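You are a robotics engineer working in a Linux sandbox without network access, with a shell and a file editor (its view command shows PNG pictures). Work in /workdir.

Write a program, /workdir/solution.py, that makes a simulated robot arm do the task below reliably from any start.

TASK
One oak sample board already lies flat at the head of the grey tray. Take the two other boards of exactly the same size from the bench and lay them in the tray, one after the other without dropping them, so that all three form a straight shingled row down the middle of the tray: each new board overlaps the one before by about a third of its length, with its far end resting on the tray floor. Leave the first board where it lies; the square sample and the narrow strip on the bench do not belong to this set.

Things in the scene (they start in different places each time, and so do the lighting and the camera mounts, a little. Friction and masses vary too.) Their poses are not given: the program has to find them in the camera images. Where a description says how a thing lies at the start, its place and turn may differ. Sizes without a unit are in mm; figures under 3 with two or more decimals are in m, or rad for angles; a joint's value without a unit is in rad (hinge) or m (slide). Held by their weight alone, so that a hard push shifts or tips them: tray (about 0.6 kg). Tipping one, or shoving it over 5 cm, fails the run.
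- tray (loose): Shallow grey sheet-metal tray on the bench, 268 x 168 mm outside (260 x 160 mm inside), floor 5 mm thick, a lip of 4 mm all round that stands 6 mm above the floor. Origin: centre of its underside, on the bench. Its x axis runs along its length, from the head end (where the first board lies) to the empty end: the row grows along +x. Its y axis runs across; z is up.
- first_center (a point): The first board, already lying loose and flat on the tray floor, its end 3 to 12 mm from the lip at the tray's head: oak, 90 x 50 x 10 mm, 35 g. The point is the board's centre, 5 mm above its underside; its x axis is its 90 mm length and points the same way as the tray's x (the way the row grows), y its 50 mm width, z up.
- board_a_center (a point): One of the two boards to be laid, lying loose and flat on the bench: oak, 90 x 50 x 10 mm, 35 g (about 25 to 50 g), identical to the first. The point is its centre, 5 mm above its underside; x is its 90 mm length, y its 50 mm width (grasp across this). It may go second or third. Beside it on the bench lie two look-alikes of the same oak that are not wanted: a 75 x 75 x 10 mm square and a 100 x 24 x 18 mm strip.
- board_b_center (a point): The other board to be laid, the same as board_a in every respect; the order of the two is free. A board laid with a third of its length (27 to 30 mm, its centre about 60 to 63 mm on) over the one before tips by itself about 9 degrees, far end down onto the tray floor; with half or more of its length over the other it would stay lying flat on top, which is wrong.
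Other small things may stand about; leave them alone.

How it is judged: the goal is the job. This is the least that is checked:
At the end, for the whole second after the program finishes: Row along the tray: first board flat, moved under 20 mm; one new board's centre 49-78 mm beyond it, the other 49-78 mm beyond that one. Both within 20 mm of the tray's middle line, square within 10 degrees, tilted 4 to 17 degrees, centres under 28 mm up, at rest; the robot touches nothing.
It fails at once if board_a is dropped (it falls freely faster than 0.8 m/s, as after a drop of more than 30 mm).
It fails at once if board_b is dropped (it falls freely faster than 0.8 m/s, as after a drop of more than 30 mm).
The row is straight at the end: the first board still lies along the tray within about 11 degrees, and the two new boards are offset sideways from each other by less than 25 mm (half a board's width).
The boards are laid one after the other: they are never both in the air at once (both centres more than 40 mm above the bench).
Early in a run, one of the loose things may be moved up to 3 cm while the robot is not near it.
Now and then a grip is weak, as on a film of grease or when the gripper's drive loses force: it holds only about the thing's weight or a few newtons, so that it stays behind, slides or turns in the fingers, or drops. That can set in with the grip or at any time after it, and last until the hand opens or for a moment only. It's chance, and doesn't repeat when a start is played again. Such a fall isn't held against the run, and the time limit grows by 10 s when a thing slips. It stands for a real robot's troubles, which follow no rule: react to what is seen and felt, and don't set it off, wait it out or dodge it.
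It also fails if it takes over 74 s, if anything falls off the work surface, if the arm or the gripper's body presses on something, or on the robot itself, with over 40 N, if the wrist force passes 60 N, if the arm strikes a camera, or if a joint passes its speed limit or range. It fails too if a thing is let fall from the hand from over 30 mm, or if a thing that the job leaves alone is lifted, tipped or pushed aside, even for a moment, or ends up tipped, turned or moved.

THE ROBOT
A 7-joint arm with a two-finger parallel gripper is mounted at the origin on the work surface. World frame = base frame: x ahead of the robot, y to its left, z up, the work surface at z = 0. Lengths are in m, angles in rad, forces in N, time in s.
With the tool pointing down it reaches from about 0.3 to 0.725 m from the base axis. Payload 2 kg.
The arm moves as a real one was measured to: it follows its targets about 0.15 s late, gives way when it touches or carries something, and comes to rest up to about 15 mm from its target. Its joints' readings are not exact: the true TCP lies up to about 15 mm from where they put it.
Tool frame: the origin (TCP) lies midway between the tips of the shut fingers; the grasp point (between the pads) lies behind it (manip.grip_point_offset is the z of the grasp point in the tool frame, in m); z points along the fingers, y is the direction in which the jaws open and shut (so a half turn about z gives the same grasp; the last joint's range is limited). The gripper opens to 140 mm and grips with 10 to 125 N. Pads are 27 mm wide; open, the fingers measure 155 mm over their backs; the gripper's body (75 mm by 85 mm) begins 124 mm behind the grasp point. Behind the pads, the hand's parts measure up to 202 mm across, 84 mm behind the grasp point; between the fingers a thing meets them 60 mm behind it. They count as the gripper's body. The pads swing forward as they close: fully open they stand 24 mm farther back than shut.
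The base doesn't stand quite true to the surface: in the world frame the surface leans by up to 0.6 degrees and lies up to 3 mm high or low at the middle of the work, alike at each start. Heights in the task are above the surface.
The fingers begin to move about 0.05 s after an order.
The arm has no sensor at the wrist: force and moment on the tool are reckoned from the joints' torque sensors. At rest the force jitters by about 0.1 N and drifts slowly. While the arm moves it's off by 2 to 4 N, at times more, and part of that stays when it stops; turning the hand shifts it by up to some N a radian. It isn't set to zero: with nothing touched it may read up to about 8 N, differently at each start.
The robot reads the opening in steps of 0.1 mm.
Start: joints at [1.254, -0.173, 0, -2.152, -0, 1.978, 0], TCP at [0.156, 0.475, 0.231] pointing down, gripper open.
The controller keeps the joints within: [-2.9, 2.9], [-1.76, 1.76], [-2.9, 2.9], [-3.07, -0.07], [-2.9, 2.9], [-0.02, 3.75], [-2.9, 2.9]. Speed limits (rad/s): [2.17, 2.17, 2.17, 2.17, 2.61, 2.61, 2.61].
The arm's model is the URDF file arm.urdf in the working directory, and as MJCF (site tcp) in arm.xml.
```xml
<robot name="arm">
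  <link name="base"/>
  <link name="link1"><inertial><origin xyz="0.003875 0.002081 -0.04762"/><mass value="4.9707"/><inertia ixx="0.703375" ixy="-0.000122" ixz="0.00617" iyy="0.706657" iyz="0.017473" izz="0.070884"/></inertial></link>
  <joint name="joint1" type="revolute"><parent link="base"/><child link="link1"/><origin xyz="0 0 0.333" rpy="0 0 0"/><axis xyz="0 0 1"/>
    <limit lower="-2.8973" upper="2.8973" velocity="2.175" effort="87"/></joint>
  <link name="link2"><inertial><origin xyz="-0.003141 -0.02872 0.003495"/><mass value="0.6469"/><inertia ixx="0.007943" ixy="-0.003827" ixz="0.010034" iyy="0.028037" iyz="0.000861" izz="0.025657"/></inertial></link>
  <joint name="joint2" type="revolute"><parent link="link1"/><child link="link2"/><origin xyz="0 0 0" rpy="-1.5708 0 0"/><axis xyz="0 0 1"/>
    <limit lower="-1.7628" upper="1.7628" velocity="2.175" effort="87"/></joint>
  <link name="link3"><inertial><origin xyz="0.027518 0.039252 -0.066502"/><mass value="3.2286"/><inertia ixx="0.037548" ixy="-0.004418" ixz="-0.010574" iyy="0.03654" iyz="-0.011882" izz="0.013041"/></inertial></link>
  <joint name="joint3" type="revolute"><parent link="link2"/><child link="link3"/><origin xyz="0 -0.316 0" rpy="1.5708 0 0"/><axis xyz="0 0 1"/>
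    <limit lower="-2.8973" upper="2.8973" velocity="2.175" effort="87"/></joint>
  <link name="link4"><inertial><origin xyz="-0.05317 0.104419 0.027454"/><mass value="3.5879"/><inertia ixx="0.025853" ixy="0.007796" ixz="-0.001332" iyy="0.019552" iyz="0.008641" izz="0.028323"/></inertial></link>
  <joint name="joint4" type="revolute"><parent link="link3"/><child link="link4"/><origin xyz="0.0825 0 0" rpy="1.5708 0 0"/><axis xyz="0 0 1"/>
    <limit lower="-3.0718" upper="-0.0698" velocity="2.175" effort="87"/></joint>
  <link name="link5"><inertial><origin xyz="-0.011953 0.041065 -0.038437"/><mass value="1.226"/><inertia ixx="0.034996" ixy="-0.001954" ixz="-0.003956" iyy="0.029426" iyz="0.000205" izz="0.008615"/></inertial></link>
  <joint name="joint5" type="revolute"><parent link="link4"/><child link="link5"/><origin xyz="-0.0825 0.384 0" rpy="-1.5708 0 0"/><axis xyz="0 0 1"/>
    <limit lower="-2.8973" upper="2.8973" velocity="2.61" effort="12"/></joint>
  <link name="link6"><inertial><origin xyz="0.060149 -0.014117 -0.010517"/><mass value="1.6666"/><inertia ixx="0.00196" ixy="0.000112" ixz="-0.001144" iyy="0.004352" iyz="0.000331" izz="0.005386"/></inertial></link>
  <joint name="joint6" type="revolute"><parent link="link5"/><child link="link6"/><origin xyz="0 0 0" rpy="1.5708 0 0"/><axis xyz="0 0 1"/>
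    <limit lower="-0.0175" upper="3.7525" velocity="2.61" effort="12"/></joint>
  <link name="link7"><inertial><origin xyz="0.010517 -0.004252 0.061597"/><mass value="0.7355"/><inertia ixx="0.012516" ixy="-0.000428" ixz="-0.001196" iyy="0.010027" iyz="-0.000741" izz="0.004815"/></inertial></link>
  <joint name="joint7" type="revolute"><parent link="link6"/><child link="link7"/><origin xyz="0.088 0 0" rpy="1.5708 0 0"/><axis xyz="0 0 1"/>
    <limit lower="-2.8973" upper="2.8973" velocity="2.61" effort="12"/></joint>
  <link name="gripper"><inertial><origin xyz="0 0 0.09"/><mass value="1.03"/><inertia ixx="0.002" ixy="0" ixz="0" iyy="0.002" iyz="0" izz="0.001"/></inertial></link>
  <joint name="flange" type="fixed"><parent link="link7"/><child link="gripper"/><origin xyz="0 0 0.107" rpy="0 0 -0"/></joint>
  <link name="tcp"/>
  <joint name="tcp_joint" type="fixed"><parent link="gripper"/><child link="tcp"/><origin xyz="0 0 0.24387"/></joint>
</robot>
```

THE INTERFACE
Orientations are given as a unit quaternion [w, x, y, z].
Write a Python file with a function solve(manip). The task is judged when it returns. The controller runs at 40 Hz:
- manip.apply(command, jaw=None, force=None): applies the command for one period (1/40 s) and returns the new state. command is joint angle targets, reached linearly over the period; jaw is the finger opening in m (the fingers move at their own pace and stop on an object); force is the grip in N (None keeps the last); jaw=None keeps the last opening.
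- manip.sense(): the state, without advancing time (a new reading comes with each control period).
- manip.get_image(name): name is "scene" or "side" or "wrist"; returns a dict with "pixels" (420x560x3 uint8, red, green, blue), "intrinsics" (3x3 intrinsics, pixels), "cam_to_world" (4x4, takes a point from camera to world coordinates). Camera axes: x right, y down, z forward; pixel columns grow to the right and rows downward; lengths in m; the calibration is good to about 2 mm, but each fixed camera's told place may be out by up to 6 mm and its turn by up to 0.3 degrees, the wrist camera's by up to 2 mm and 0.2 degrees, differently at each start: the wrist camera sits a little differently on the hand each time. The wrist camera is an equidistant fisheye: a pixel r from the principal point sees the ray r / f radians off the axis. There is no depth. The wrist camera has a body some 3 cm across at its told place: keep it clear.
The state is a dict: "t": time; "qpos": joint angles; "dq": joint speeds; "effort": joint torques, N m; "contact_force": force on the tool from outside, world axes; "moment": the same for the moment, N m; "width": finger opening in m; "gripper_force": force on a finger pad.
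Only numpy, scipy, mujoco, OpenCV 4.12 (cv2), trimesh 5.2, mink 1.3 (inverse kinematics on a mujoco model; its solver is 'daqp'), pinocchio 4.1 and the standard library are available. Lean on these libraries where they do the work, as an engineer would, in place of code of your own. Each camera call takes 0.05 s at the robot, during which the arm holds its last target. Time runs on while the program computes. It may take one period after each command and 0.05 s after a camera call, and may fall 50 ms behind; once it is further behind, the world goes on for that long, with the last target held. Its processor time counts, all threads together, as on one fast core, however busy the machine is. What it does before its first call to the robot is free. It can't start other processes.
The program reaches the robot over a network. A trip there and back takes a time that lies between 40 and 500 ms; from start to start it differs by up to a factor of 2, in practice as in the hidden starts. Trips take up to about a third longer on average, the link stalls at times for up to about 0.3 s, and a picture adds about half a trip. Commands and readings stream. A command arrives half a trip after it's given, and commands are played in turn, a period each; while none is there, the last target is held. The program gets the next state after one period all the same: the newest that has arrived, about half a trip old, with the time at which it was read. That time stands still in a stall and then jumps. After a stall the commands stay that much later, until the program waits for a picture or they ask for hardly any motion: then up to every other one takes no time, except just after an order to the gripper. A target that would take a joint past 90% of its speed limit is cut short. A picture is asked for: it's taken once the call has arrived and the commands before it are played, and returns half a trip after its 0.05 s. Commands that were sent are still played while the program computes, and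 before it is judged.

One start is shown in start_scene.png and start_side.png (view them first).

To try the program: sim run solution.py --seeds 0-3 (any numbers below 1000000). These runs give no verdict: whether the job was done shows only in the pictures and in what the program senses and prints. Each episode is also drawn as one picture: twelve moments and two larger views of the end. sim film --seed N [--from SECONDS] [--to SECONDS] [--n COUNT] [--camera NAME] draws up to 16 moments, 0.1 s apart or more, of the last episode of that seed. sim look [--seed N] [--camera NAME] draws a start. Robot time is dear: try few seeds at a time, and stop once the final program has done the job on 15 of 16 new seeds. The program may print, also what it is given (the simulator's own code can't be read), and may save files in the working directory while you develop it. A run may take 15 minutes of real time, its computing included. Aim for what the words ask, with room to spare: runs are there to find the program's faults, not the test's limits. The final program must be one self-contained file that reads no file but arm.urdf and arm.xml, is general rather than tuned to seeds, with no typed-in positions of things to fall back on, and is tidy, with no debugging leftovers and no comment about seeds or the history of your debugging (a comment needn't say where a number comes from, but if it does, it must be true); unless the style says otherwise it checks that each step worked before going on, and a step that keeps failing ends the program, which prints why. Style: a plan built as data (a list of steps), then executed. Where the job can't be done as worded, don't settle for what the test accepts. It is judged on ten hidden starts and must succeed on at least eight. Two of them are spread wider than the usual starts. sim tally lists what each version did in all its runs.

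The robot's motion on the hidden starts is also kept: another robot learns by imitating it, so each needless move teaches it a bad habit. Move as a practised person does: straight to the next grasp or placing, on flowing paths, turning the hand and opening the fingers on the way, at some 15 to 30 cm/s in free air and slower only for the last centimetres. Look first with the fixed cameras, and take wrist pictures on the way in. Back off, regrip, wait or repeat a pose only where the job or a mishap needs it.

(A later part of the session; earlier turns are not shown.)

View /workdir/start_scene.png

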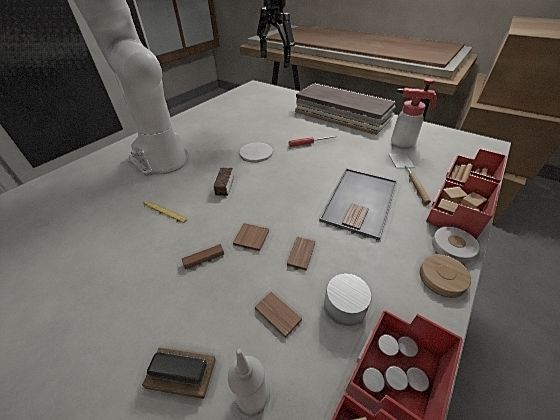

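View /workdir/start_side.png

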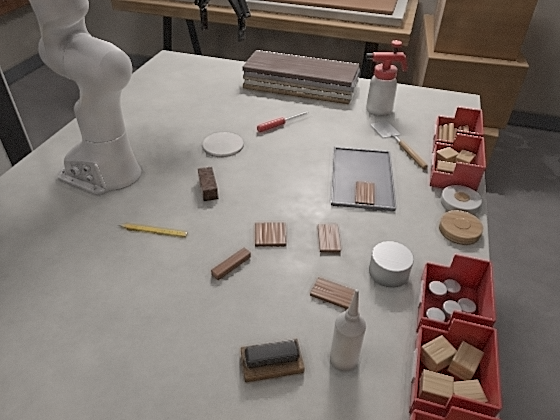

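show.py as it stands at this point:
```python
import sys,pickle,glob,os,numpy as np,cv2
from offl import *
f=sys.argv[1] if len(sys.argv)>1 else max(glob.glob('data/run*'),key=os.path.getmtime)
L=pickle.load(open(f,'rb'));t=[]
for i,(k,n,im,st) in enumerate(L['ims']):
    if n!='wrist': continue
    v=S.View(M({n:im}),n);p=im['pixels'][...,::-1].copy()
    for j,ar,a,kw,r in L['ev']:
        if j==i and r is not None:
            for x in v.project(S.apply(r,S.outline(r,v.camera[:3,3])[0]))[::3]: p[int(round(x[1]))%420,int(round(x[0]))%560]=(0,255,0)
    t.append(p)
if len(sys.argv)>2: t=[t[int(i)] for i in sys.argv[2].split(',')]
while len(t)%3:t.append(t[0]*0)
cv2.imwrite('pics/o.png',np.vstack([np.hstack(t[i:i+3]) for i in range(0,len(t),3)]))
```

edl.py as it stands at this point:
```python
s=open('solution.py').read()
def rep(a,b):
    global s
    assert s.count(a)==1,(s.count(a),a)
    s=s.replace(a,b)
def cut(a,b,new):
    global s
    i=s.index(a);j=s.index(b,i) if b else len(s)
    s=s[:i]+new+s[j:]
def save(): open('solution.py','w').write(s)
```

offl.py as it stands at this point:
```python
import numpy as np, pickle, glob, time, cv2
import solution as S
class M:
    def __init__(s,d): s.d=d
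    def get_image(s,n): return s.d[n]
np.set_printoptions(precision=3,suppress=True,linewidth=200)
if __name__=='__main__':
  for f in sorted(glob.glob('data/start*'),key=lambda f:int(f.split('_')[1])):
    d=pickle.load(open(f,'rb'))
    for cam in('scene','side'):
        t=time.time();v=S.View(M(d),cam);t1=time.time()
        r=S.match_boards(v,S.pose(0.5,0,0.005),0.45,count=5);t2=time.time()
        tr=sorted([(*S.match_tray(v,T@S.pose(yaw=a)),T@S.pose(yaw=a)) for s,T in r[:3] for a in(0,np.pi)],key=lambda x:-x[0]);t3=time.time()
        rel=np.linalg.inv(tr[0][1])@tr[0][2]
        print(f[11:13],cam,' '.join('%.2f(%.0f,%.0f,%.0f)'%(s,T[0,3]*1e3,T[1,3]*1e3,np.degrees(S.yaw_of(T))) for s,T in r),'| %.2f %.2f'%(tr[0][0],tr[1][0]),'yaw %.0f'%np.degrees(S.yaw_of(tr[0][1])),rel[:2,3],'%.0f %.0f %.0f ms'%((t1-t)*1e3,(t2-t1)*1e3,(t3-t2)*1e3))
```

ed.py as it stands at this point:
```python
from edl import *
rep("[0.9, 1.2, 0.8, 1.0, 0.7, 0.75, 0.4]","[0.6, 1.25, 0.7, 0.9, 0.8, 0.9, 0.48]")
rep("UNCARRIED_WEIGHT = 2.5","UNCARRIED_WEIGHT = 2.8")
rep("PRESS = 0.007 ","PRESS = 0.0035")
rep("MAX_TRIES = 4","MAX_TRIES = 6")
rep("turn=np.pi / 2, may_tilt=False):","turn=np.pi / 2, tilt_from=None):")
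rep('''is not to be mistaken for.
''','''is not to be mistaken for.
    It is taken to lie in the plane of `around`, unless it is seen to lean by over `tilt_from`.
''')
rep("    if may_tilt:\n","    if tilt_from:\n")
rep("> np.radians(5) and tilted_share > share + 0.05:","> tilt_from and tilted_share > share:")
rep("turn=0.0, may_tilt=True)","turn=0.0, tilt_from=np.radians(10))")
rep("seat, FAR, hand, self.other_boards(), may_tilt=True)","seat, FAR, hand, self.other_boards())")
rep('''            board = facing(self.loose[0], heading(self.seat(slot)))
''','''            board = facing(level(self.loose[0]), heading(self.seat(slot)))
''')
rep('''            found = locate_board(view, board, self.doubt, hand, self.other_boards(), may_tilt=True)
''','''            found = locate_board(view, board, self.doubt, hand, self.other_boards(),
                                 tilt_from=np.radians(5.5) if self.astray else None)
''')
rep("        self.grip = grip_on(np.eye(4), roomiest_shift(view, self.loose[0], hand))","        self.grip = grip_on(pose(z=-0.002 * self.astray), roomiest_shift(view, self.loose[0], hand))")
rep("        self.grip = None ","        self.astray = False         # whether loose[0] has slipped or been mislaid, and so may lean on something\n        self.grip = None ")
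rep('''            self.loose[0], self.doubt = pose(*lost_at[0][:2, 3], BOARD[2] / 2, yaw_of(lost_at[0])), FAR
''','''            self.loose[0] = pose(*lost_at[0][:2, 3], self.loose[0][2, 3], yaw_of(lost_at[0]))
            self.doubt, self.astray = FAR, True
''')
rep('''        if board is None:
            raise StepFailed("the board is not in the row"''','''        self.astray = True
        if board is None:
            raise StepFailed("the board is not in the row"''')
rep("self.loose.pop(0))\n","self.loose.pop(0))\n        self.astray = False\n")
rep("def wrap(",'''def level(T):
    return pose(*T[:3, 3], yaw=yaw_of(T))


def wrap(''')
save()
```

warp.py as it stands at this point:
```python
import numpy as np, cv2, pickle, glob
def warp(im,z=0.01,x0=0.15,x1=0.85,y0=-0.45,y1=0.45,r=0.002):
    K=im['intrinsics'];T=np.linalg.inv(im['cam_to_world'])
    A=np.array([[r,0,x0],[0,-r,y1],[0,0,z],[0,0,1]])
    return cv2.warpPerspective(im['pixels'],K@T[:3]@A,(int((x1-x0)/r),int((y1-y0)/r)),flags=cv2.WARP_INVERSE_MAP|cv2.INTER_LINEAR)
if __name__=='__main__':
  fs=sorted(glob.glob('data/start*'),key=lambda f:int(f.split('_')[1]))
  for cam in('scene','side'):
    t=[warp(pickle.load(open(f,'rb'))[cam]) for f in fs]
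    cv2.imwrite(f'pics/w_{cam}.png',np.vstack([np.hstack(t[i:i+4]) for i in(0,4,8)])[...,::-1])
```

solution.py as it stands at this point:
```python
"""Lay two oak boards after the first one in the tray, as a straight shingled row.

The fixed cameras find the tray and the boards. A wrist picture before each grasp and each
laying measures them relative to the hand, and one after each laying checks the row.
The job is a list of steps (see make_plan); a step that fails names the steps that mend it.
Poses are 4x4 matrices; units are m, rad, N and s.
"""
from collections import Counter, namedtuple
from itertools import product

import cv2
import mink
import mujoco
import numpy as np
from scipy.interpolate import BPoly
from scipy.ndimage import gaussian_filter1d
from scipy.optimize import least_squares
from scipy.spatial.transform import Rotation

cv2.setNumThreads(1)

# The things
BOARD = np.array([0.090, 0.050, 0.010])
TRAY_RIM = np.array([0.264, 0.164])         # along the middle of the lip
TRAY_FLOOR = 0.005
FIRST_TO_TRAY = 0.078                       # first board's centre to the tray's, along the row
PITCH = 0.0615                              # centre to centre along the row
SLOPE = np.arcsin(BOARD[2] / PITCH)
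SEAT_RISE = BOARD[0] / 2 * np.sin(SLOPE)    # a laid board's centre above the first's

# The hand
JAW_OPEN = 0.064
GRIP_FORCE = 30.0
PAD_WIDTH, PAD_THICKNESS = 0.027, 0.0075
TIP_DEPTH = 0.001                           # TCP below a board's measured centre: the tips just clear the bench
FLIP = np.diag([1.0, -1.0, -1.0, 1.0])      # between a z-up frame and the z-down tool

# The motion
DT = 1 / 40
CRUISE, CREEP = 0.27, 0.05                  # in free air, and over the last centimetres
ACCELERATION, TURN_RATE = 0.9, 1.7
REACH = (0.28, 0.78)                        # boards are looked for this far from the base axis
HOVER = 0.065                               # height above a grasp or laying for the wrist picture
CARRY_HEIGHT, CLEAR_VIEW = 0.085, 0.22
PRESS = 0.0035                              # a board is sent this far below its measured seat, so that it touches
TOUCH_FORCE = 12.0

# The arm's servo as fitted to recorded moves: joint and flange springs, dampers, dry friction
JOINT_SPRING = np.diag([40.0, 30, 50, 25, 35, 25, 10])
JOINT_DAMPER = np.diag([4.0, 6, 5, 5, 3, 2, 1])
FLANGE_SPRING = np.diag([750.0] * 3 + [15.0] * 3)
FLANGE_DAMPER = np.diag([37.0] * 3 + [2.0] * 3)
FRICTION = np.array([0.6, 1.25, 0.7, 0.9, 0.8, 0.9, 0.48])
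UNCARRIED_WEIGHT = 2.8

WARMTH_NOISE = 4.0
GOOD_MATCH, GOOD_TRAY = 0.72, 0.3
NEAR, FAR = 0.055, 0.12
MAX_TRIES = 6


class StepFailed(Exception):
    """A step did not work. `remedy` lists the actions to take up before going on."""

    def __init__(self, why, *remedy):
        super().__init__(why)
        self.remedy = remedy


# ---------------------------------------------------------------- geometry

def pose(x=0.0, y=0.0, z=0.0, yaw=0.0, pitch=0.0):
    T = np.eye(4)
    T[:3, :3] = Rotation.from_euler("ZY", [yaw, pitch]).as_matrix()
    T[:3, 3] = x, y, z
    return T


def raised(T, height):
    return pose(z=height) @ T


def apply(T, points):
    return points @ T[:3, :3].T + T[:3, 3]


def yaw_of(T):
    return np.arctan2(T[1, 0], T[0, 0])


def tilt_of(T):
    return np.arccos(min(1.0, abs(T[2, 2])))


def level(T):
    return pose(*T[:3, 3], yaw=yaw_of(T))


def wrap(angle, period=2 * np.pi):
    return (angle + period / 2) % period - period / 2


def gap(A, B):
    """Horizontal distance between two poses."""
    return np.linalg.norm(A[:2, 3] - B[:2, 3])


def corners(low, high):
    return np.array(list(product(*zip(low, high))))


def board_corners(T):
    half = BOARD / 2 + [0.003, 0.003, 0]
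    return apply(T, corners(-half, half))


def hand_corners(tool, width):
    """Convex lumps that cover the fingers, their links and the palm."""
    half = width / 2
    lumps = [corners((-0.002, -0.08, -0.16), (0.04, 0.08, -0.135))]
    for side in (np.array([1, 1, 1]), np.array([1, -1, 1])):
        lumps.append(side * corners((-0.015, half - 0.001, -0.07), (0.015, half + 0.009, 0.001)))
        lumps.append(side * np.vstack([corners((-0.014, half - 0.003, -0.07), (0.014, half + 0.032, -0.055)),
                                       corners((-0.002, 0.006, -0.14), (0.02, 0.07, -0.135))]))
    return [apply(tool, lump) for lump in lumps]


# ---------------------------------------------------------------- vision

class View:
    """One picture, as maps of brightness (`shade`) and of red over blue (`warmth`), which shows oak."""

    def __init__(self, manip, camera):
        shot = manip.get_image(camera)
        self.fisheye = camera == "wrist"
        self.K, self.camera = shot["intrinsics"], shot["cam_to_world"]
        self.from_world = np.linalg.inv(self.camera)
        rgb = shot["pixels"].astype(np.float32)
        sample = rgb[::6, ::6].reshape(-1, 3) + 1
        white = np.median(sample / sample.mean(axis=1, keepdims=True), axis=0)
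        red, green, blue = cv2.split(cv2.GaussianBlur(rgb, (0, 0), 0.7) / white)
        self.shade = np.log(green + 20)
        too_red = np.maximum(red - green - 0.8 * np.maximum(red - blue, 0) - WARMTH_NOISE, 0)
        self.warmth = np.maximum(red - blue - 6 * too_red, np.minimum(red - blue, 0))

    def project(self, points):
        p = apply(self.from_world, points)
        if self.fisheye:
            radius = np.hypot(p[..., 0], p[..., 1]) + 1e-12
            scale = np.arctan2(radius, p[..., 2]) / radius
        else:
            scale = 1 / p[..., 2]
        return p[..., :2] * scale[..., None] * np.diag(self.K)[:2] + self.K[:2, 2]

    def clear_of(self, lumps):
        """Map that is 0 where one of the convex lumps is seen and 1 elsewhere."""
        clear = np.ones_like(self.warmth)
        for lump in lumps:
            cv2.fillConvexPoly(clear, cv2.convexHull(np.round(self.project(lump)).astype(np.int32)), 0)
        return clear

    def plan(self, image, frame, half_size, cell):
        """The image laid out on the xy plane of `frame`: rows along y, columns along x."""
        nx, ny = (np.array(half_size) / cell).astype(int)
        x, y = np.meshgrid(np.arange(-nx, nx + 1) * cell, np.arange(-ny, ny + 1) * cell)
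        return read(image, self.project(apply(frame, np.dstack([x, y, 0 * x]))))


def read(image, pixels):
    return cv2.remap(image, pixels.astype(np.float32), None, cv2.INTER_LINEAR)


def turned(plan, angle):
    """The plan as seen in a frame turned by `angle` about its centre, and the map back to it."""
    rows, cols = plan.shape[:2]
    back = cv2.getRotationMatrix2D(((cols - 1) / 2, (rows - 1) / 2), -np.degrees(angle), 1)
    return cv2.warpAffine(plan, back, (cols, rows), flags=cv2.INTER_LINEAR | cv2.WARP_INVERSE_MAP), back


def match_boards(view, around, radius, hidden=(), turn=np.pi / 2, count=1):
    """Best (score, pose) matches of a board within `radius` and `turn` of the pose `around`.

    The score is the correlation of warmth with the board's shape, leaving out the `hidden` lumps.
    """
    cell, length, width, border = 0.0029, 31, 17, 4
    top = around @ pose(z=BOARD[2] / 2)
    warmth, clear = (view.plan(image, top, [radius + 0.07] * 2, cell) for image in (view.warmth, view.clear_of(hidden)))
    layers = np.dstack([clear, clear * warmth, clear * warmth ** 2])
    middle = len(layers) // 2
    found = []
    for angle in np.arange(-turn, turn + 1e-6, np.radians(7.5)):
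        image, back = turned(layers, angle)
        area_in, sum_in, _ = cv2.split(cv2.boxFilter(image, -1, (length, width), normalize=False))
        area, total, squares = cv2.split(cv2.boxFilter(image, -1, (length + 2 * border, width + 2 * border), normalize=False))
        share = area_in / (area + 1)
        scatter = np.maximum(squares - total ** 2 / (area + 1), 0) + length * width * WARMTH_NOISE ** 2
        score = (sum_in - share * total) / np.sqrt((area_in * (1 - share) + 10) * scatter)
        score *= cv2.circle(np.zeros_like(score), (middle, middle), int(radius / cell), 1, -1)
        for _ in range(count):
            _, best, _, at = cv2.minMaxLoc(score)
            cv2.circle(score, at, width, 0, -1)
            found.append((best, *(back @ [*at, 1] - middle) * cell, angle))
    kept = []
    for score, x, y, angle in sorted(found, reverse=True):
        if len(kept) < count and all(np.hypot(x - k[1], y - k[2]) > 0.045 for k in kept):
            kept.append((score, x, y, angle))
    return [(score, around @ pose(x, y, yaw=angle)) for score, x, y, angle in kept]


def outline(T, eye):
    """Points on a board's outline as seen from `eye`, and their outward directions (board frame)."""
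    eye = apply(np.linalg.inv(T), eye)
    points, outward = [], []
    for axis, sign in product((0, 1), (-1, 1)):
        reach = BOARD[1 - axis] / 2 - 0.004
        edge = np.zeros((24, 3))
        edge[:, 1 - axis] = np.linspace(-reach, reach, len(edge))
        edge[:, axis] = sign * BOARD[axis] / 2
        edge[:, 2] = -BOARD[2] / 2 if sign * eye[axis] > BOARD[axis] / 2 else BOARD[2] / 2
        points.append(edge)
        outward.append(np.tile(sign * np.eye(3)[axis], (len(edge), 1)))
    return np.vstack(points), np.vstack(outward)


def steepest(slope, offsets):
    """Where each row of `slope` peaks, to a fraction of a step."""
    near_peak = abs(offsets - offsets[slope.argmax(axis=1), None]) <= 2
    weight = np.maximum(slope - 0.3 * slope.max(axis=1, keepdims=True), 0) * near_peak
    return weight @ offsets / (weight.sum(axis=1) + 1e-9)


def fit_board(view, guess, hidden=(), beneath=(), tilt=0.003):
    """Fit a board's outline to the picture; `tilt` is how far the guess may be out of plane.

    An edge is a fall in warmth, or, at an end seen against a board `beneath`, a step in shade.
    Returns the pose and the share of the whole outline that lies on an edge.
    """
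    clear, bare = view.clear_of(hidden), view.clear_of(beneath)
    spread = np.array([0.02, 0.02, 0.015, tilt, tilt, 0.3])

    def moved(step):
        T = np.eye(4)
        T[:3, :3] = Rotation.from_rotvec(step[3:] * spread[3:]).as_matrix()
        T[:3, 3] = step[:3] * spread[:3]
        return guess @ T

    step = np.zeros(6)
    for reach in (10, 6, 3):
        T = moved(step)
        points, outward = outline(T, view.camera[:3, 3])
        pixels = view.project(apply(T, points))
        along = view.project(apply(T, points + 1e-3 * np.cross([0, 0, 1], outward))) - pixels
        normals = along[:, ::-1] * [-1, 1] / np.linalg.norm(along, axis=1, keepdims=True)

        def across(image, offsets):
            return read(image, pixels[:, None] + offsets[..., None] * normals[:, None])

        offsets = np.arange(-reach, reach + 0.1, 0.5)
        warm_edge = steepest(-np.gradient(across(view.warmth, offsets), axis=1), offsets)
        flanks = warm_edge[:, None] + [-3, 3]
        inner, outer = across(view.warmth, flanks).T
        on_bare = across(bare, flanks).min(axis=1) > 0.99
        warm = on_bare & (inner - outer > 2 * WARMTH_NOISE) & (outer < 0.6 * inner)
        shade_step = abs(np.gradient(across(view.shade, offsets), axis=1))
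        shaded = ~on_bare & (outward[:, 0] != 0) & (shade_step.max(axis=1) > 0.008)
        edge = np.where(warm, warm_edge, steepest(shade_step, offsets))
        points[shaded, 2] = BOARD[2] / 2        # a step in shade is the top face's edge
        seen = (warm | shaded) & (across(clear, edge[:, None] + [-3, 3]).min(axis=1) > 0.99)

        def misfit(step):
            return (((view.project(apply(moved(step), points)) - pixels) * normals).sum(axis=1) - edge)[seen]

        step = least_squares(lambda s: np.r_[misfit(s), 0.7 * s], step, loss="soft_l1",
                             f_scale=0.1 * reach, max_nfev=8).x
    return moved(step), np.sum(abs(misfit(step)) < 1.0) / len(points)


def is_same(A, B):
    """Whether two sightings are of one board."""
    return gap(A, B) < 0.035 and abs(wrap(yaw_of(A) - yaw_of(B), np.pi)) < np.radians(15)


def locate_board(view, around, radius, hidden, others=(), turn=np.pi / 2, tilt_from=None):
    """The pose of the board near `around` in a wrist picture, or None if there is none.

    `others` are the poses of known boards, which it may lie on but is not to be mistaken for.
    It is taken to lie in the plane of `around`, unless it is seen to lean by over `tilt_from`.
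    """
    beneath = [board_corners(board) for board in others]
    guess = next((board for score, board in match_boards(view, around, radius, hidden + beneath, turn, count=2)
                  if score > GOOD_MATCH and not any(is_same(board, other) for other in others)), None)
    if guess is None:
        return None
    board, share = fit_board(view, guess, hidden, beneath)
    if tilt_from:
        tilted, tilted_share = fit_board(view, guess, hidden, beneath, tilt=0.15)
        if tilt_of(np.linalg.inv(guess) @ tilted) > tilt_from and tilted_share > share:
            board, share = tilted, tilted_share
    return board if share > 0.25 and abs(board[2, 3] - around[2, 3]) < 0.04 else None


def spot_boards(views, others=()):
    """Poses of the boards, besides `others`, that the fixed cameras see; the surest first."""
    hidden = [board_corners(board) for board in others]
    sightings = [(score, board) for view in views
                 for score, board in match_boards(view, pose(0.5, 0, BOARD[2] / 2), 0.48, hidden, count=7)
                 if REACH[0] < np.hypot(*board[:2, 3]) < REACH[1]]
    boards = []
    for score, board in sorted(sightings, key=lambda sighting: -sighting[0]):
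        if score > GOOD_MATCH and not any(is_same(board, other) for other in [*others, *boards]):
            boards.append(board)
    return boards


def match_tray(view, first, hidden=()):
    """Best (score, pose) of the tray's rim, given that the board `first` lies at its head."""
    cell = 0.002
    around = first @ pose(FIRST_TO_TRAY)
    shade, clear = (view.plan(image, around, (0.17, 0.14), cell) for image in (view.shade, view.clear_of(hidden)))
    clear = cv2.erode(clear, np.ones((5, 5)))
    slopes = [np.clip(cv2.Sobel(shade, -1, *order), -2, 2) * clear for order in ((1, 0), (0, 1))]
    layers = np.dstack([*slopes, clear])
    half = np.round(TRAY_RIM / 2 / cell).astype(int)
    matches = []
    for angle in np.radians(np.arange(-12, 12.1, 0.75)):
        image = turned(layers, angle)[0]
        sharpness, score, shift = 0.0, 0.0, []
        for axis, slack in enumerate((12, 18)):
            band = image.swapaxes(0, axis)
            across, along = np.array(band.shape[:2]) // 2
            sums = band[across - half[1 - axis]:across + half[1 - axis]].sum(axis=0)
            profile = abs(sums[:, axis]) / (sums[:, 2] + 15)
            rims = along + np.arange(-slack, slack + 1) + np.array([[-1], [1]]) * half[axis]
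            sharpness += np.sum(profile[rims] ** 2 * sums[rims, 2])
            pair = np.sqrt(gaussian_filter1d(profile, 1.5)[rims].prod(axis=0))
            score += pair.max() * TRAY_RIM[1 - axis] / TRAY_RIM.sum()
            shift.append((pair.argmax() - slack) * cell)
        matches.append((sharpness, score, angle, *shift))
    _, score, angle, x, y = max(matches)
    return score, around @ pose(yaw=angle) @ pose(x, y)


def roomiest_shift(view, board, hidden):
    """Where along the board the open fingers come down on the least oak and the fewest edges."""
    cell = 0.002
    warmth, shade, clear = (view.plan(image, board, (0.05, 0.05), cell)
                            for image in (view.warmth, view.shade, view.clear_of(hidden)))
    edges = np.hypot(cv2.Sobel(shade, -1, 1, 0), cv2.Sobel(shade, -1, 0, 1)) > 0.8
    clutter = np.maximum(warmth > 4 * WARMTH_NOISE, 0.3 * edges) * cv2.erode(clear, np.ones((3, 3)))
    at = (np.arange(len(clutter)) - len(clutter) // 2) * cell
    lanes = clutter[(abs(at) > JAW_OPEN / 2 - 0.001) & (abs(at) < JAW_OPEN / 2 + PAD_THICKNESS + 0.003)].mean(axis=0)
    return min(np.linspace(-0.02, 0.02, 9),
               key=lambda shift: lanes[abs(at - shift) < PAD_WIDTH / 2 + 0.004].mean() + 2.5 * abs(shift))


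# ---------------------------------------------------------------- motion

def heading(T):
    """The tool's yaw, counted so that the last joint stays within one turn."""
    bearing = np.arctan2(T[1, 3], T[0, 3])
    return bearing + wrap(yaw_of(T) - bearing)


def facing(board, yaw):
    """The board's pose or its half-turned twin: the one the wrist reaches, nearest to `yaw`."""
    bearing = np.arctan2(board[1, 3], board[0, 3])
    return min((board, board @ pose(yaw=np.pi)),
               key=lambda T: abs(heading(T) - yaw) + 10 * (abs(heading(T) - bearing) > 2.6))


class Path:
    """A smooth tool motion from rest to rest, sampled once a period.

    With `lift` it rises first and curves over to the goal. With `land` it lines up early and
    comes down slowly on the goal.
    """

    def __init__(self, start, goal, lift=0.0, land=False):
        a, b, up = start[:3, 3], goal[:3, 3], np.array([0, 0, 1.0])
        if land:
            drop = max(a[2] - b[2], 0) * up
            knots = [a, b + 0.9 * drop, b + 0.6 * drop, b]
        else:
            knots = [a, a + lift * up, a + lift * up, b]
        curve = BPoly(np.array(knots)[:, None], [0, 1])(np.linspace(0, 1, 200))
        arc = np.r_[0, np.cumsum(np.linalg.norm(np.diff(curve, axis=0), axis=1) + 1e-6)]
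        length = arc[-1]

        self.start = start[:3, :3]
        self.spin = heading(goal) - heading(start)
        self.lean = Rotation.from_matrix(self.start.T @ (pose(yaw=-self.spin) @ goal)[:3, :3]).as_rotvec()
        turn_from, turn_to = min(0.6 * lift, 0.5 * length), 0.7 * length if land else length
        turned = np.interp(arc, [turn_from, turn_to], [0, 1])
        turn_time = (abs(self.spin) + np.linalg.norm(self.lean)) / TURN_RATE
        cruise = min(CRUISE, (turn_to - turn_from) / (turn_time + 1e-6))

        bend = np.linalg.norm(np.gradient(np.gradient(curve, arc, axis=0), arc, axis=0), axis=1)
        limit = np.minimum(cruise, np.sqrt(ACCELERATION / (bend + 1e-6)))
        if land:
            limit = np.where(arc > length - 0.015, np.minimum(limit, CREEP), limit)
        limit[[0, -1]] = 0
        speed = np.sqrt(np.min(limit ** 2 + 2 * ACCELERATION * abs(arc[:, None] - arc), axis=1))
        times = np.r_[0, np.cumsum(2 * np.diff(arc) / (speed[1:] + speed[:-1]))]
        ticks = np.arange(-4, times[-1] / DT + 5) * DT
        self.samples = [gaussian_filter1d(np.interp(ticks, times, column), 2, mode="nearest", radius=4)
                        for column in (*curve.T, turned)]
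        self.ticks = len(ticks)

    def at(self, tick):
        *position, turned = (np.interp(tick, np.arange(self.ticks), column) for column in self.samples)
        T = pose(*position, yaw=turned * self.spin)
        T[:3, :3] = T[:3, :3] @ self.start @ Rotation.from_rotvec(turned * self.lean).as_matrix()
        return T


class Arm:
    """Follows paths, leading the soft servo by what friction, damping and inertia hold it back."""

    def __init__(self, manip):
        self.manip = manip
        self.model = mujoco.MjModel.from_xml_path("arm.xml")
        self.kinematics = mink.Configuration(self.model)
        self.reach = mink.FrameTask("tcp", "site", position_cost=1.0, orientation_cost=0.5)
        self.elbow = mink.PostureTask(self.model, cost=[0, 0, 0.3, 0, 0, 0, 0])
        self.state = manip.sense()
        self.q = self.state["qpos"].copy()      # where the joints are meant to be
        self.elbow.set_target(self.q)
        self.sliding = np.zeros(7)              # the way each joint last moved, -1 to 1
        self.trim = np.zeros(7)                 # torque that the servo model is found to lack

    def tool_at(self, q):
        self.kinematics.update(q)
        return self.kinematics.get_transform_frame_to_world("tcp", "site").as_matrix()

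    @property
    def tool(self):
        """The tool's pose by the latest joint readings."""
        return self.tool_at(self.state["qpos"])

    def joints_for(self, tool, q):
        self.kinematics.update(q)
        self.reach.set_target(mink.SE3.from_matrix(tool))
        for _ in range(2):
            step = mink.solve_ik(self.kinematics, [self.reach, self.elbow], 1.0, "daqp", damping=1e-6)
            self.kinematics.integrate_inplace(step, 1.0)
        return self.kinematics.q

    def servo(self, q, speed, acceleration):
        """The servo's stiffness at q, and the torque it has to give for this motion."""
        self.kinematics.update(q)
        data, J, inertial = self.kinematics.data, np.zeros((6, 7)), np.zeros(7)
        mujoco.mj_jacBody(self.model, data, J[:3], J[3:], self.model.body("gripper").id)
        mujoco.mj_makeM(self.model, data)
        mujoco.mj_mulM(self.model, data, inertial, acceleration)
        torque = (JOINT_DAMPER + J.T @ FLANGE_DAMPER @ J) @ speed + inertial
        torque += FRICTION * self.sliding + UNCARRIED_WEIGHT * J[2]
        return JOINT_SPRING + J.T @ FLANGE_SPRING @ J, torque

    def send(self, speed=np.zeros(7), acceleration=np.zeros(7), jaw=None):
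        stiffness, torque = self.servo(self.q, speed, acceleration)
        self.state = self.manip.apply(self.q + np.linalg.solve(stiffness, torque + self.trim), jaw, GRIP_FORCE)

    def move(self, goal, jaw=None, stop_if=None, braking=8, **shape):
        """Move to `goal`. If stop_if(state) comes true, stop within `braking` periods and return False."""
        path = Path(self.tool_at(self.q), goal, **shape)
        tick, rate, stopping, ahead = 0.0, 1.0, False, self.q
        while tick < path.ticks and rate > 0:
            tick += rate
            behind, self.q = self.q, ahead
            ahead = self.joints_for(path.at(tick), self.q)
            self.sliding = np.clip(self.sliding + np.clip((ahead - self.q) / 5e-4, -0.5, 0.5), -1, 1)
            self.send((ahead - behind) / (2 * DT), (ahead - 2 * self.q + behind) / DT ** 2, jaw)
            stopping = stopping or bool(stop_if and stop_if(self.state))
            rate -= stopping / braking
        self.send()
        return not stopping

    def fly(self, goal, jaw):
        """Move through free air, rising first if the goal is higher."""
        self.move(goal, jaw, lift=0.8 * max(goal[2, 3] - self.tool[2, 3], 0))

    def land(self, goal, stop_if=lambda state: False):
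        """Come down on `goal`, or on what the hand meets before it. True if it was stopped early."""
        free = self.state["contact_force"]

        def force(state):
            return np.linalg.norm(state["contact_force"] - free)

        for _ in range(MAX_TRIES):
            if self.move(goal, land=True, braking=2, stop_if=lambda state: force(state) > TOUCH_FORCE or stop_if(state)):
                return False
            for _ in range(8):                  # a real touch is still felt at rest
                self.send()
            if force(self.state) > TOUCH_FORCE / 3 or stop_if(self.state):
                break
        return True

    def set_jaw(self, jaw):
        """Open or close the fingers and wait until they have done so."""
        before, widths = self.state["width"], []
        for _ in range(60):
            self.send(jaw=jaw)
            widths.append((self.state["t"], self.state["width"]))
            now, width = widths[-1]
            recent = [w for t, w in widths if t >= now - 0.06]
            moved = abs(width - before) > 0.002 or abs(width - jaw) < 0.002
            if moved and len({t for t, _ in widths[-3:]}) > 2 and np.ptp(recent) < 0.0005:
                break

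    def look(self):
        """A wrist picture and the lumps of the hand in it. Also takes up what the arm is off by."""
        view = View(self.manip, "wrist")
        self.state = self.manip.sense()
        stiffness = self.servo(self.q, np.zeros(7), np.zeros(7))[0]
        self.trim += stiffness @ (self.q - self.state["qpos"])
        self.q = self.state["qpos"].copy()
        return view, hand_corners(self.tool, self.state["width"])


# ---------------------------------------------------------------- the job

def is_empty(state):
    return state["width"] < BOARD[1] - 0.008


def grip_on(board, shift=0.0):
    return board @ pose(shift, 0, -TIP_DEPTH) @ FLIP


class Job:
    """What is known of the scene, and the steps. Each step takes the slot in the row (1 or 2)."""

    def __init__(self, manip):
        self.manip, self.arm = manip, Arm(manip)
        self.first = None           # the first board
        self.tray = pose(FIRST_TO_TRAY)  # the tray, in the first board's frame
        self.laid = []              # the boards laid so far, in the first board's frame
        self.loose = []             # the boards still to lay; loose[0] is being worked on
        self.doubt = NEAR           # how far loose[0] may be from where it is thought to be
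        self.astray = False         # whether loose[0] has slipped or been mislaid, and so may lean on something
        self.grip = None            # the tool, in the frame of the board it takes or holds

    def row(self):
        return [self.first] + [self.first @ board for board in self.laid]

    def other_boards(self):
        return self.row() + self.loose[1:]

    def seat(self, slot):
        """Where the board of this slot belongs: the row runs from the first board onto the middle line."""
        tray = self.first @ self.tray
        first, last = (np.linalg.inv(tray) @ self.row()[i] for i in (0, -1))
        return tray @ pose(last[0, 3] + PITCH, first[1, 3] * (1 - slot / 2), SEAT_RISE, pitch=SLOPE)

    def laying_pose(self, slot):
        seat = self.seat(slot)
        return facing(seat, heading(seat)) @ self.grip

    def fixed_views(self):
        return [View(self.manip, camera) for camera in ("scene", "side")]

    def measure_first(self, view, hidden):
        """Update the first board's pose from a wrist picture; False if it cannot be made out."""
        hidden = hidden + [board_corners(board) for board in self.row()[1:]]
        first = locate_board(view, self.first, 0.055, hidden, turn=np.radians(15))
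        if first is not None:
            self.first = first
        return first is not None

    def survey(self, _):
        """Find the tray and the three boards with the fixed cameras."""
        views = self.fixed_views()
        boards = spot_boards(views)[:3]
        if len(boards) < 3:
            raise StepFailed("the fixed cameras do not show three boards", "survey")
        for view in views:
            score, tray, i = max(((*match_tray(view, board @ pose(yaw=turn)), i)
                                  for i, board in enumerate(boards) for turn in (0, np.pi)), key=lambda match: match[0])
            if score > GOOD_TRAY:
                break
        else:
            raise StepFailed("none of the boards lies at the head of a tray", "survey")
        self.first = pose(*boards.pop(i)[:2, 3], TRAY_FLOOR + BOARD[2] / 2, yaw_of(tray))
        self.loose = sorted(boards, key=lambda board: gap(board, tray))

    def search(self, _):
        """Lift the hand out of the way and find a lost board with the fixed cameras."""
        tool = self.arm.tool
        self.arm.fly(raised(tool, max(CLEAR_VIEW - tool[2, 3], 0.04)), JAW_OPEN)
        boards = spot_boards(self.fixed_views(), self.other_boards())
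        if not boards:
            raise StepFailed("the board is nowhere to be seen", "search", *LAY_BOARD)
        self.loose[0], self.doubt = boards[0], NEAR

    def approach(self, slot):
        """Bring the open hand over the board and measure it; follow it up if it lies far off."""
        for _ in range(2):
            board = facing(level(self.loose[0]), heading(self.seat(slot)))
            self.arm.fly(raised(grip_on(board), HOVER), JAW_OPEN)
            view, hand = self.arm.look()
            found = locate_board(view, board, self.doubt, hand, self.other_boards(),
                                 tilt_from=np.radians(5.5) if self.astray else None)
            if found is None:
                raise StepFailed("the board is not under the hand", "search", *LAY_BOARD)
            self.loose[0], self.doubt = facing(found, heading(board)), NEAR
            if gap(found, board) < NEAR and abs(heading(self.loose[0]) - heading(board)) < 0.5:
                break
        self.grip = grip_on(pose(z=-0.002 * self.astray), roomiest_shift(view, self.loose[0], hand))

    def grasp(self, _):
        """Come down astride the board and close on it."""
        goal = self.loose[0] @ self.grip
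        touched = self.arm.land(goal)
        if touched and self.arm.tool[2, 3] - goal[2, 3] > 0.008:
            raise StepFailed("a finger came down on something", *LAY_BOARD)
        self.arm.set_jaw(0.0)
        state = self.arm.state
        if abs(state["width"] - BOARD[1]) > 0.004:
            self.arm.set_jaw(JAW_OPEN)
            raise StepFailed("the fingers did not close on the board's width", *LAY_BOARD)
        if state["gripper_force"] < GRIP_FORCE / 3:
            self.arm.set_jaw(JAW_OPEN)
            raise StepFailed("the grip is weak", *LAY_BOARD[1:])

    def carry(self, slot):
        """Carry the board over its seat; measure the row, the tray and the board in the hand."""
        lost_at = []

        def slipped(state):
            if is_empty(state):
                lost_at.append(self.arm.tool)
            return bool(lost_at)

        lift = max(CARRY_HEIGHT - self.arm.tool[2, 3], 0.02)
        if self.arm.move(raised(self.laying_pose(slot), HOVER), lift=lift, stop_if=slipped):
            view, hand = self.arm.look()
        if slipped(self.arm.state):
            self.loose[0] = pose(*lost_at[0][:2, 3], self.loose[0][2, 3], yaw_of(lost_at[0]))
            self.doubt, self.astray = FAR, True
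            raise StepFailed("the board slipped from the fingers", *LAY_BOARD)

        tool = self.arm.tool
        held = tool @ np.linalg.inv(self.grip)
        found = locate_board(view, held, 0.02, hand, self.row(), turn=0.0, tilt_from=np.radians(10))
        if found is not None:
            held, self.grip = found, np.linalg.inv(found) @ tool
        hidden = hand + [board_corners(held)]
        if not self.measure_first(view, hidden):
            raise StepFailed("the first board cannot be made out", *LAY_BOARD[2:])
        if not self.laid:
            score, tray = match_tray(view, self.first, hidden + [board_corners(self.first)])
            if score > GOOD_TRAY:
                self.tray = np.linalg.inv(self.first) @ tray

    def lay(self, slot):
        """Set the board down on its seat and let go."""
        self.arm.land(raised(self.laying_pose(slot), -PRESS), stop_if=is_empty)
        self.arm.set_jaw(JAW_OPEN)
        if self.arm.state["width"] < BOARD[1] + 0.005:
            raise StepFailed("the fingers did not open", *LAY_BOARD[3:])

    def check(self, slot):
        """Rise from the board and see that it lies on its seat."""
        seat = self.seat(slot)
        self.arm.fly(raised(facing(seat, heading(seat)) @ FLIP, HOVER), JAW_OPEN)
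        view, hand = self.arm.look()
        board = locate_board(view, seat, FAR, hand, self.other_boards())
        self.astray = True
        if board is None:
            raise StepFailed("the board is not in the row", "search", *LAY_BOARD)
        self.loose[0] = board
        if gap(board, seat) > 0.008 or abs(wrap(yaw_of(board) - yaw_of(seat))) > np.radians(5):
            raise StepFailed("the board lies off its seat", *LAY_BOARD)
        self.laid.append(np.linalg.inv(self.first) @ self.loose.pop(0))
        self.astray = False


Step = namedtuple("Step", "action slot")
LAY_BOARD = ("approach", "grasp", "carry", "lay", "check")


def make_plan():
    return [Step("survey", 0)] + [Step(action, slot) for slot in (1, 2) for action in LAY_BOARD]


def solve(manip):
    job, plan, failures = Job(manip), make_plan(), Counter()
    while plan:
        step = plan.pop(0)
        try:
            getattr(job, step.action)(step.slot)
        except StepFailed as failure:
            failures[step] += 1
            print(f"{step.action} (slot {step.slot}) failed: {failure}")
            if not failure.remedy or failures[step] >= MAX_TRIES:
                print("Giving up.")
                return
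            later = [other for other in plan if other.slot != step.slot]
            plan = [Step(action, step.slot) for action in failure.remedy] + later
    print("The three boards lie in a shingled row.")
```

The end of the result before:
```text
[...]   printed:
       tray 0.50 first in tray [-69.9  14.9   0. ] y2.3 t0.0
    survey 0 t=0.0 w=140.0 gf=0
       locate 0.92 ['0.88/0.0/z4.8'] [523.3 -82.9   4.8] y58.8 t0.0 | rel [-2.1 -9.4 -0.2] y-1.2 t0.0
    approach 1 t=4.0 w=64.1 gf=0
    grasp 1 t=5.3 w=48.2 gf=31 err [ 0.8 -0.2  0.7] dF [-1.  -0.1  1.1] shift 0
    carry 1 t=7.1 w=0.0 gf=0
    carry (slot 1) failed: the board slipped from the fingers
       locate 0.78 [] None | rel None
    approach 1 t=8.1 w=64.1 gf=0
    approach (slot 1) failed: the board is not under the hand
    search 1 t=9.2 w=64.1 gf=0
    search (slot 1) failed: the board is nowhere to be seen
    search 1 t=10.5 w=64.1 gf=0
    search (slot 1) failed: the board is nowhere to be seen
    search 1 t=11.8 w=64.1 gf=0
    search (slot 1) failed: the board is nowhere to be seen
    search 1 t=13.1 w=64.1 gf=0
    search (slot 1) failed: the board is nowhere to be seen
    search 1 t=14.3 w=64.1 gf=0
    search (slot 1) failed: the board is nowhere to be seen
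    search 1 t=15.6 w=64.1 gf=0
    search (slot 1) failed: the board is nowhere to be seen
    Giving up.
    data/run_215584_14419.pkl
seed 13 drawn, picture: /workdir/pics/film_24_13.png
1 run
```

```bash
cd /workdir; python show.py data/run_215560_13017.pkl 1,2,3,4,9,10,11,12,0; cp pics/o.png pics/o1.png; python show.py data/run_215584_14419.pkl
```

View /workdir/pics/o1.png

View /workdir/pics/o.png

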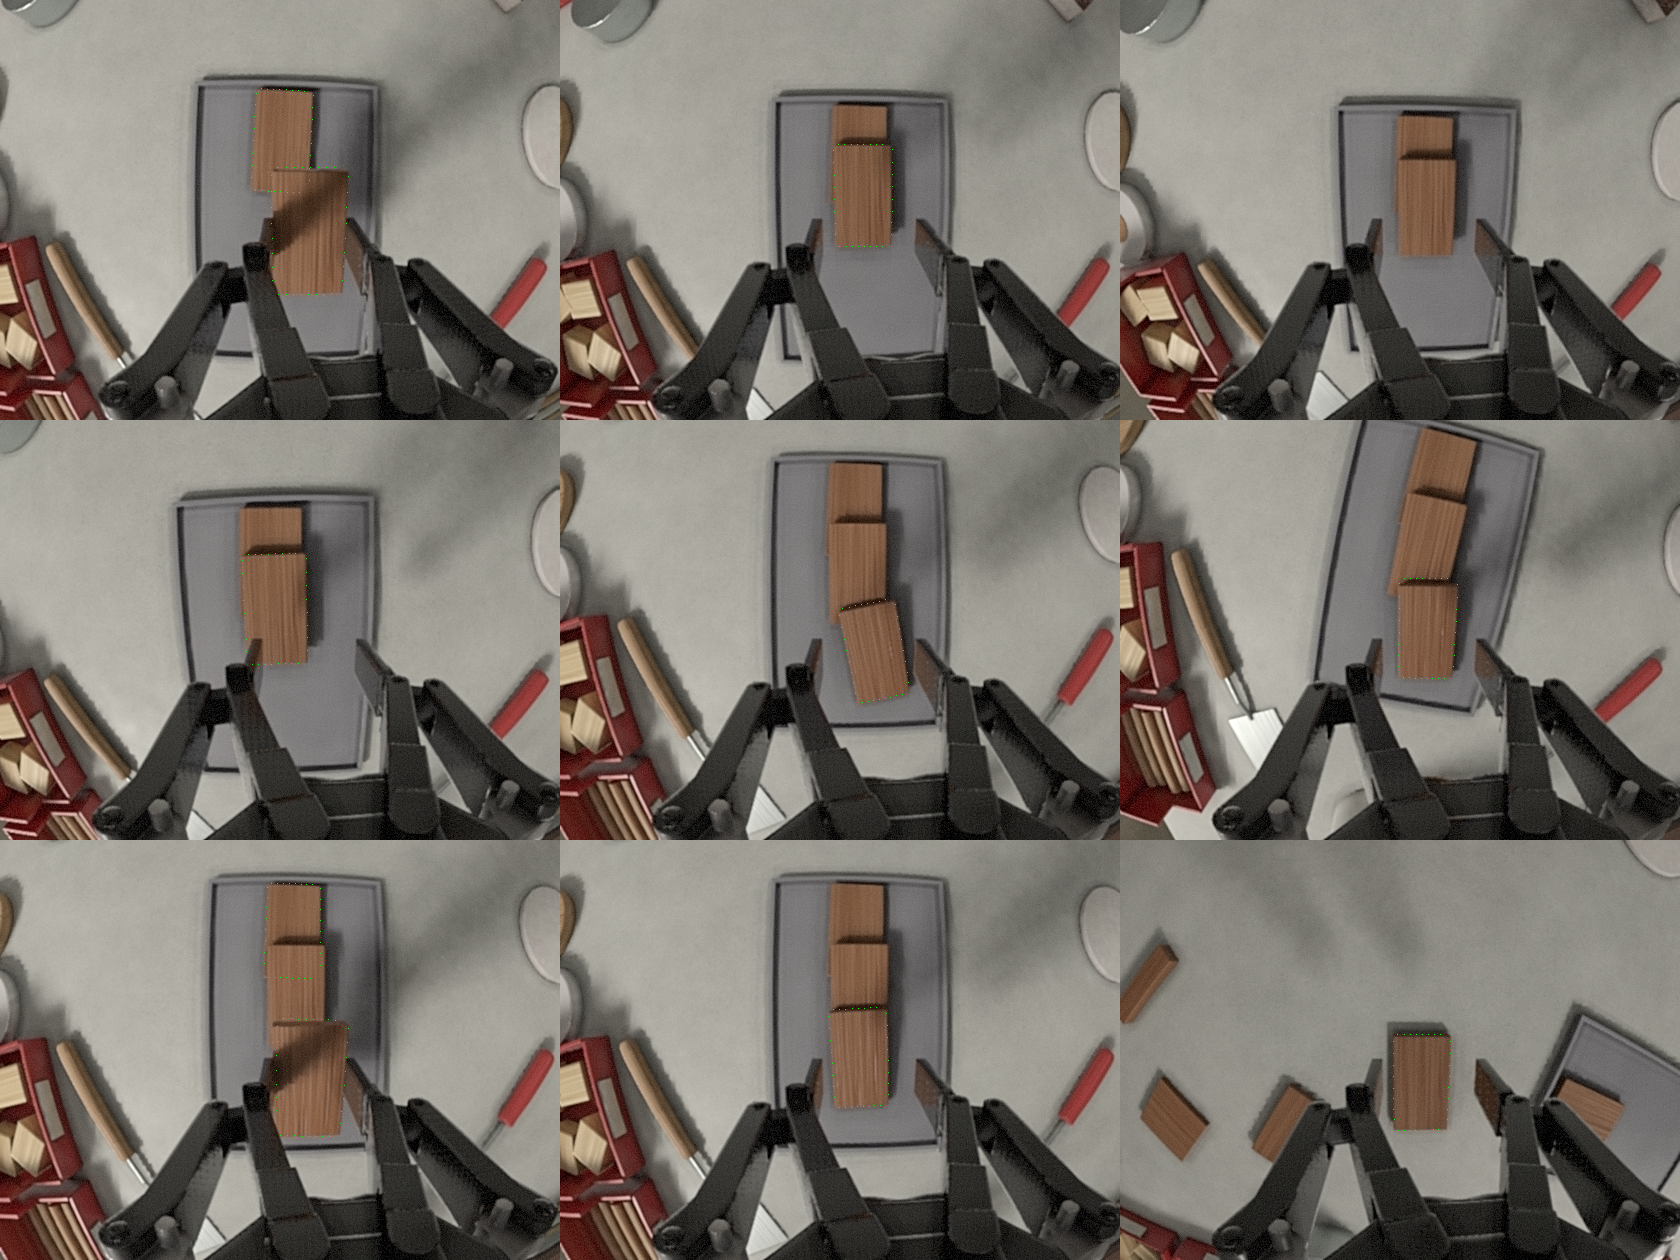

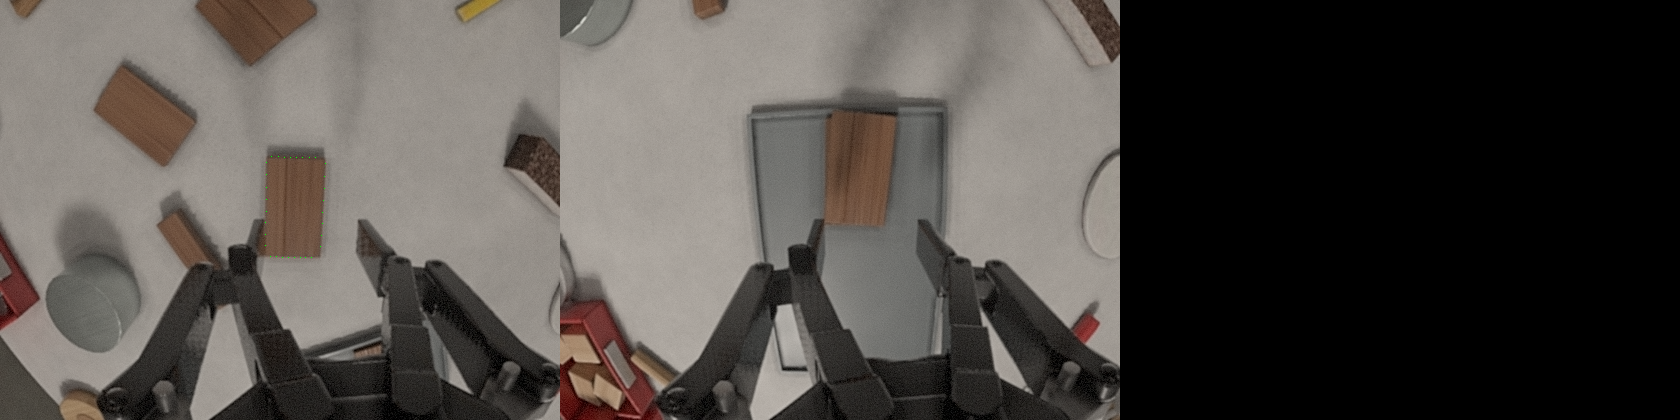

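```bash
cd /workdir; cat > ed.py <<'E'
from edl import *
cut("def locate_board","def spot_boards",'''def locate_board(view, around, radius, hidden, others=(), turn=np.pi / 2, tilt_from=None):
    """The pose of the board near `around` in a wrist picture, or None if there is none.

    `others` are the poses of known boards, which it may lie on. It is taken to lie in the plane
    of `around`, unless it is seen to lean by over `tilt_from`.
    """
    beneath = [board_corners(board) for board in others]
    score, guess = match_boards(view, around, radius, hidden + beneath, turn)[0]
    board, share = fit_board(view, guess, hidden, beneath)
    if tilt_from:
        tilted, tilted_share = fit_board(view, guess, hidden, beneath, tilt=0.15)
        if tilt_of(np.linalg.inv(guess) @ tilted) > tilt_from and tilted_share > share:
            board, share = tilted, tilted_share
    fits = share > 0.3 and abs(board[2, 3] - around[2, 3]) < 0.035
    if fits and (score > GOOD_MATCH or share > 0.65):
        return board
    stacked = any(gap(guess, other) < BOARD[1] for other in others)
    return guess if stacked and score > GOOD_MATCH else None


''')
rep('''            pair = np.sqrt(gaussian_filter1d(profile, 1.5)[rims].prod(axis=0))
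''','''            pair = (gaussian_filter1d(profile, 1.5)[rims] ** 0.5).mean(axis=0) ** 2
''')
rep("def __init__(self, start, goal, lift=0.0, land=False):","def __init__(self, start, goal, lift=0.0, creep=0.0):")
rep("With `land` it lines up early and\n    comes down slowly on the goal.","With `creep` it lines up early and\n    comes down slowly over that last distance.")
rep("        if land:\n            drop","        if creep:\n            drop")
rep("0.7 * length if land else","0.7 * length if creep else")
rep('''        if land:
            limit = np.where(arc > length - 0.015, np.minimum(limit, CREEP), limit)
''','''        limit = np.where(arc > length - creep, np.minimum(limit, CREEP), limit)
''')
rep("def land(self, goal, stop_if","def land(self, goal, creep=0.015, stop_if")
rep("self.move(goal, land=True,","self.move(goal, creep=creep,")
rep("def fly(self, goal, jaw):","def fly(self, goal, jaw=None):")
rep('''        self.first = pose(*boards.pop(i)[:2, 3], TRAY_FLOOR + BOARD[2] / 2, yaw_of(tray))
''','''        first = pose(*boards.pop(i)[:2, 3], TRAY_FLOOR + BOARD[2] / 2, yaw_of(tray))
        self.first = match_boards(view, first, 0.03, turn=0.0)[0][1]
        self.tray = np.linalg.inv(self.first) @ match_tray(view, self.first)[1]
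''')
rep("self.tray = pose(FIRST_TO_TRAY)  # the tray, in the first board's frame","self.first_measured = False  # whether the wrist camera has seen it yet\n        self.tray = None            # the tray, in the first board's frame")
rep("            self.first = first\n","            self.first, self.first_measured = first, True\n")
rep('''        tool = self.arm.tool
        self.arm.fly(raised(tool, max(CLEAR_VIEW - tool[2, 3], 0.04)), JAW_OPEN)
''','''        tool = self.arm.tool
        aside = tool.copy()
        aside[:3, 3] = *(tool[:2, 3] * 0.4 / np.hypot(*tool[:2, 3])), CLEAR_VIEW
        self.arm.fly(aside, JAW_OPEN)
''')
rep('''            view, hand = self.arm.look()
            found = locate_board(view, board, self.doubt''','''            view, hand = self.arm.look()
            if self.astray and not self.first_measured:     # the board may cover the first: go by the tray
                score, tray = match_tray(view, self.first, hand)
                if score > GOOD_TRAY:
                    self.first = tray @ np.linalg.inv(self.tray)
            found = locate_board(view, board, self.doubt''')
rep('''roomiest_shift(view, self.loose[0], hand))
''','''roomiest_shift(view, self.loose[0], hand))
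        if self.astray and any(gap(self.loose[0], other) < BOARD[0] for other in self.row()):
            self.feel_height()

    def feel_height(self):
        """Touch the top of a board that lies on the row: pictures of oak on oak do not give its height."""
        board = self.loose[0]
        self.arm.set_jaw(BOARD[1] / 2)
        self.arm.land(grip_on(raised(board, self.first[2, 3] - board[2, 3])), creep=0.04)
        self.loose[0] = raised(board, self.arm.tool[2, 3] - BOARD[2] / 2 - board[2, 3])
        self.arm.fly(raised(grip_on(self.loose[0]), 0.02))
        self.arm.set_jaw(JAW_WIDE)
''')
rep("JAW_OPEN = 0.064","JAW_OPEN, JAW_WIDE = 0.064, 0.080")
rep("        if gap(board, seat) > 0.008 or","        if gap(board, seat) > 0.009 or")
save()
E
python ed.py
cat > o9.py <<'E'
from offl import *
np.set_printoptions(precision=1)
bad=[];good=[]
for f in sorted(glob.glob('data/run*')):
  L=pickle.load(open(f,'rb'))
  for j,ar,a,kw,r in L['ev']:
    if r is None or r[2,3]>.011: continue
    v=S.View(M({'wrist':L['ims'][j][2]}),'wrist');h=a[1][:5]
    for sc,g in S.match_boards(v,r,.2,h,count=5):
        F,sh=S.fit_board(v,g,h);F2,sh2=S.fit_board(v,g,h,tilt=.15)
        if sc>.5: good.append((round(sc,2),round(sh,2),round(sh2,2),int((F[2,3]-r[2,3])*1e3),int(S.gap(g,r)*1e3)))
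print(*[tuple(map(float,g)) for g in sorted(good) if g[0]<.87],sep='\n')
for f in sorted(glob.glob('data/start*')):
    d=pickle.load(open(f,'rb'));vs=[S.View(M(d),c) for c in('scene','side')];b=S.spot_boards(vs)
    print(len(b),[sorted([round(float(S.match_tray(v,x@S.pose(yaw=t))[0]),2) for x in b[:3] for t in(0,np.pi)])[-2:] for v in vs])
E
python o9.py
```

```text
(0.5, 0.1, 0.1, 0.0, 111.0)
(0.52, 0.14, 0.67, 15.0, 112.0)
(0.52, 0.21, 0.21, 0.0, 195.0)
(0.52, 0.23, 0.61, -16.0, 196.0)
(0.53, 0.09, 0.34, 4.0, 197.0)
(0.53, 0.29, 0.31, -2.0, 196.0)
(0.55, 0.38, 0.38, 0.0, 197.0)
(0.55, 0.45, 0.44, 0.0, 123.0)
(0.57, 0.1, 0.1, 0.0, 127.0)
(0.57, 0.1, 0.58, 18.0, 157.0)
(0.57, 0.4, 0.4, 2.0, 196.0)
(0.58, 0.22, 0.22, 0.0, 131.0)
(0.59, 0.29, 0.27, 3.0, 196.0)
(0.6, 0.75, 0.76, -49.0, 197.0)
(0.62, 0.75, 0.75, -54.0, 116.0)
(0.63, 0.26, 0.26, -1.0, 98.0)
(0.63, 0.75, 0.75, -53.0, 124.0)
(0.64, 0.19, 0.81, 25.0, 167.0)
(0.65, 0.47, 0.47, 0.0, 162.0)
(0.67, 0.1, 0.62, -8.0, 109.0)
(0.67, 0.4, 0.4, 0.0, 114.0)
(0.75, 0.48, 0.47, 0.0, 173.0)
(0.81, 0.33, 0.33, 0.0, 115.0)
(0.85, 0.3, 0.3, 0.0, 166.0)
(0.85, 0.4, 0.4, 0.0, 131.0)
(0.86, 0.46, 0.47, 0.0, 139.0)
3 [[0.18, 0.64], [0.19, 0.64]]
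3 [[0.2, 0.59], [0.19, 0.53]]
3 [[0.24, 0.79], [0.13, 0.49]]
3 [[0.23, 0.72], [0.25, 0.75]]
3 [[0.24, 0.66], [0.25, 0.58]]
3 [[0.22, 0.8], [0.21, 0.74]]
3 [[0.18, 0.6], [0.2, 0.59]]
3 [[0.26, 0.59], [0.24, 0.69]]
3 [[0.23, 0.63], [0.18, 0.64]]
4 [[0.25, 0.73], [0.17, 0.47]]
3 [[0.19, 0.6], [0.12, 0.4]]
3 [[0.19, 0.61], [0.13, 0.42]]
```

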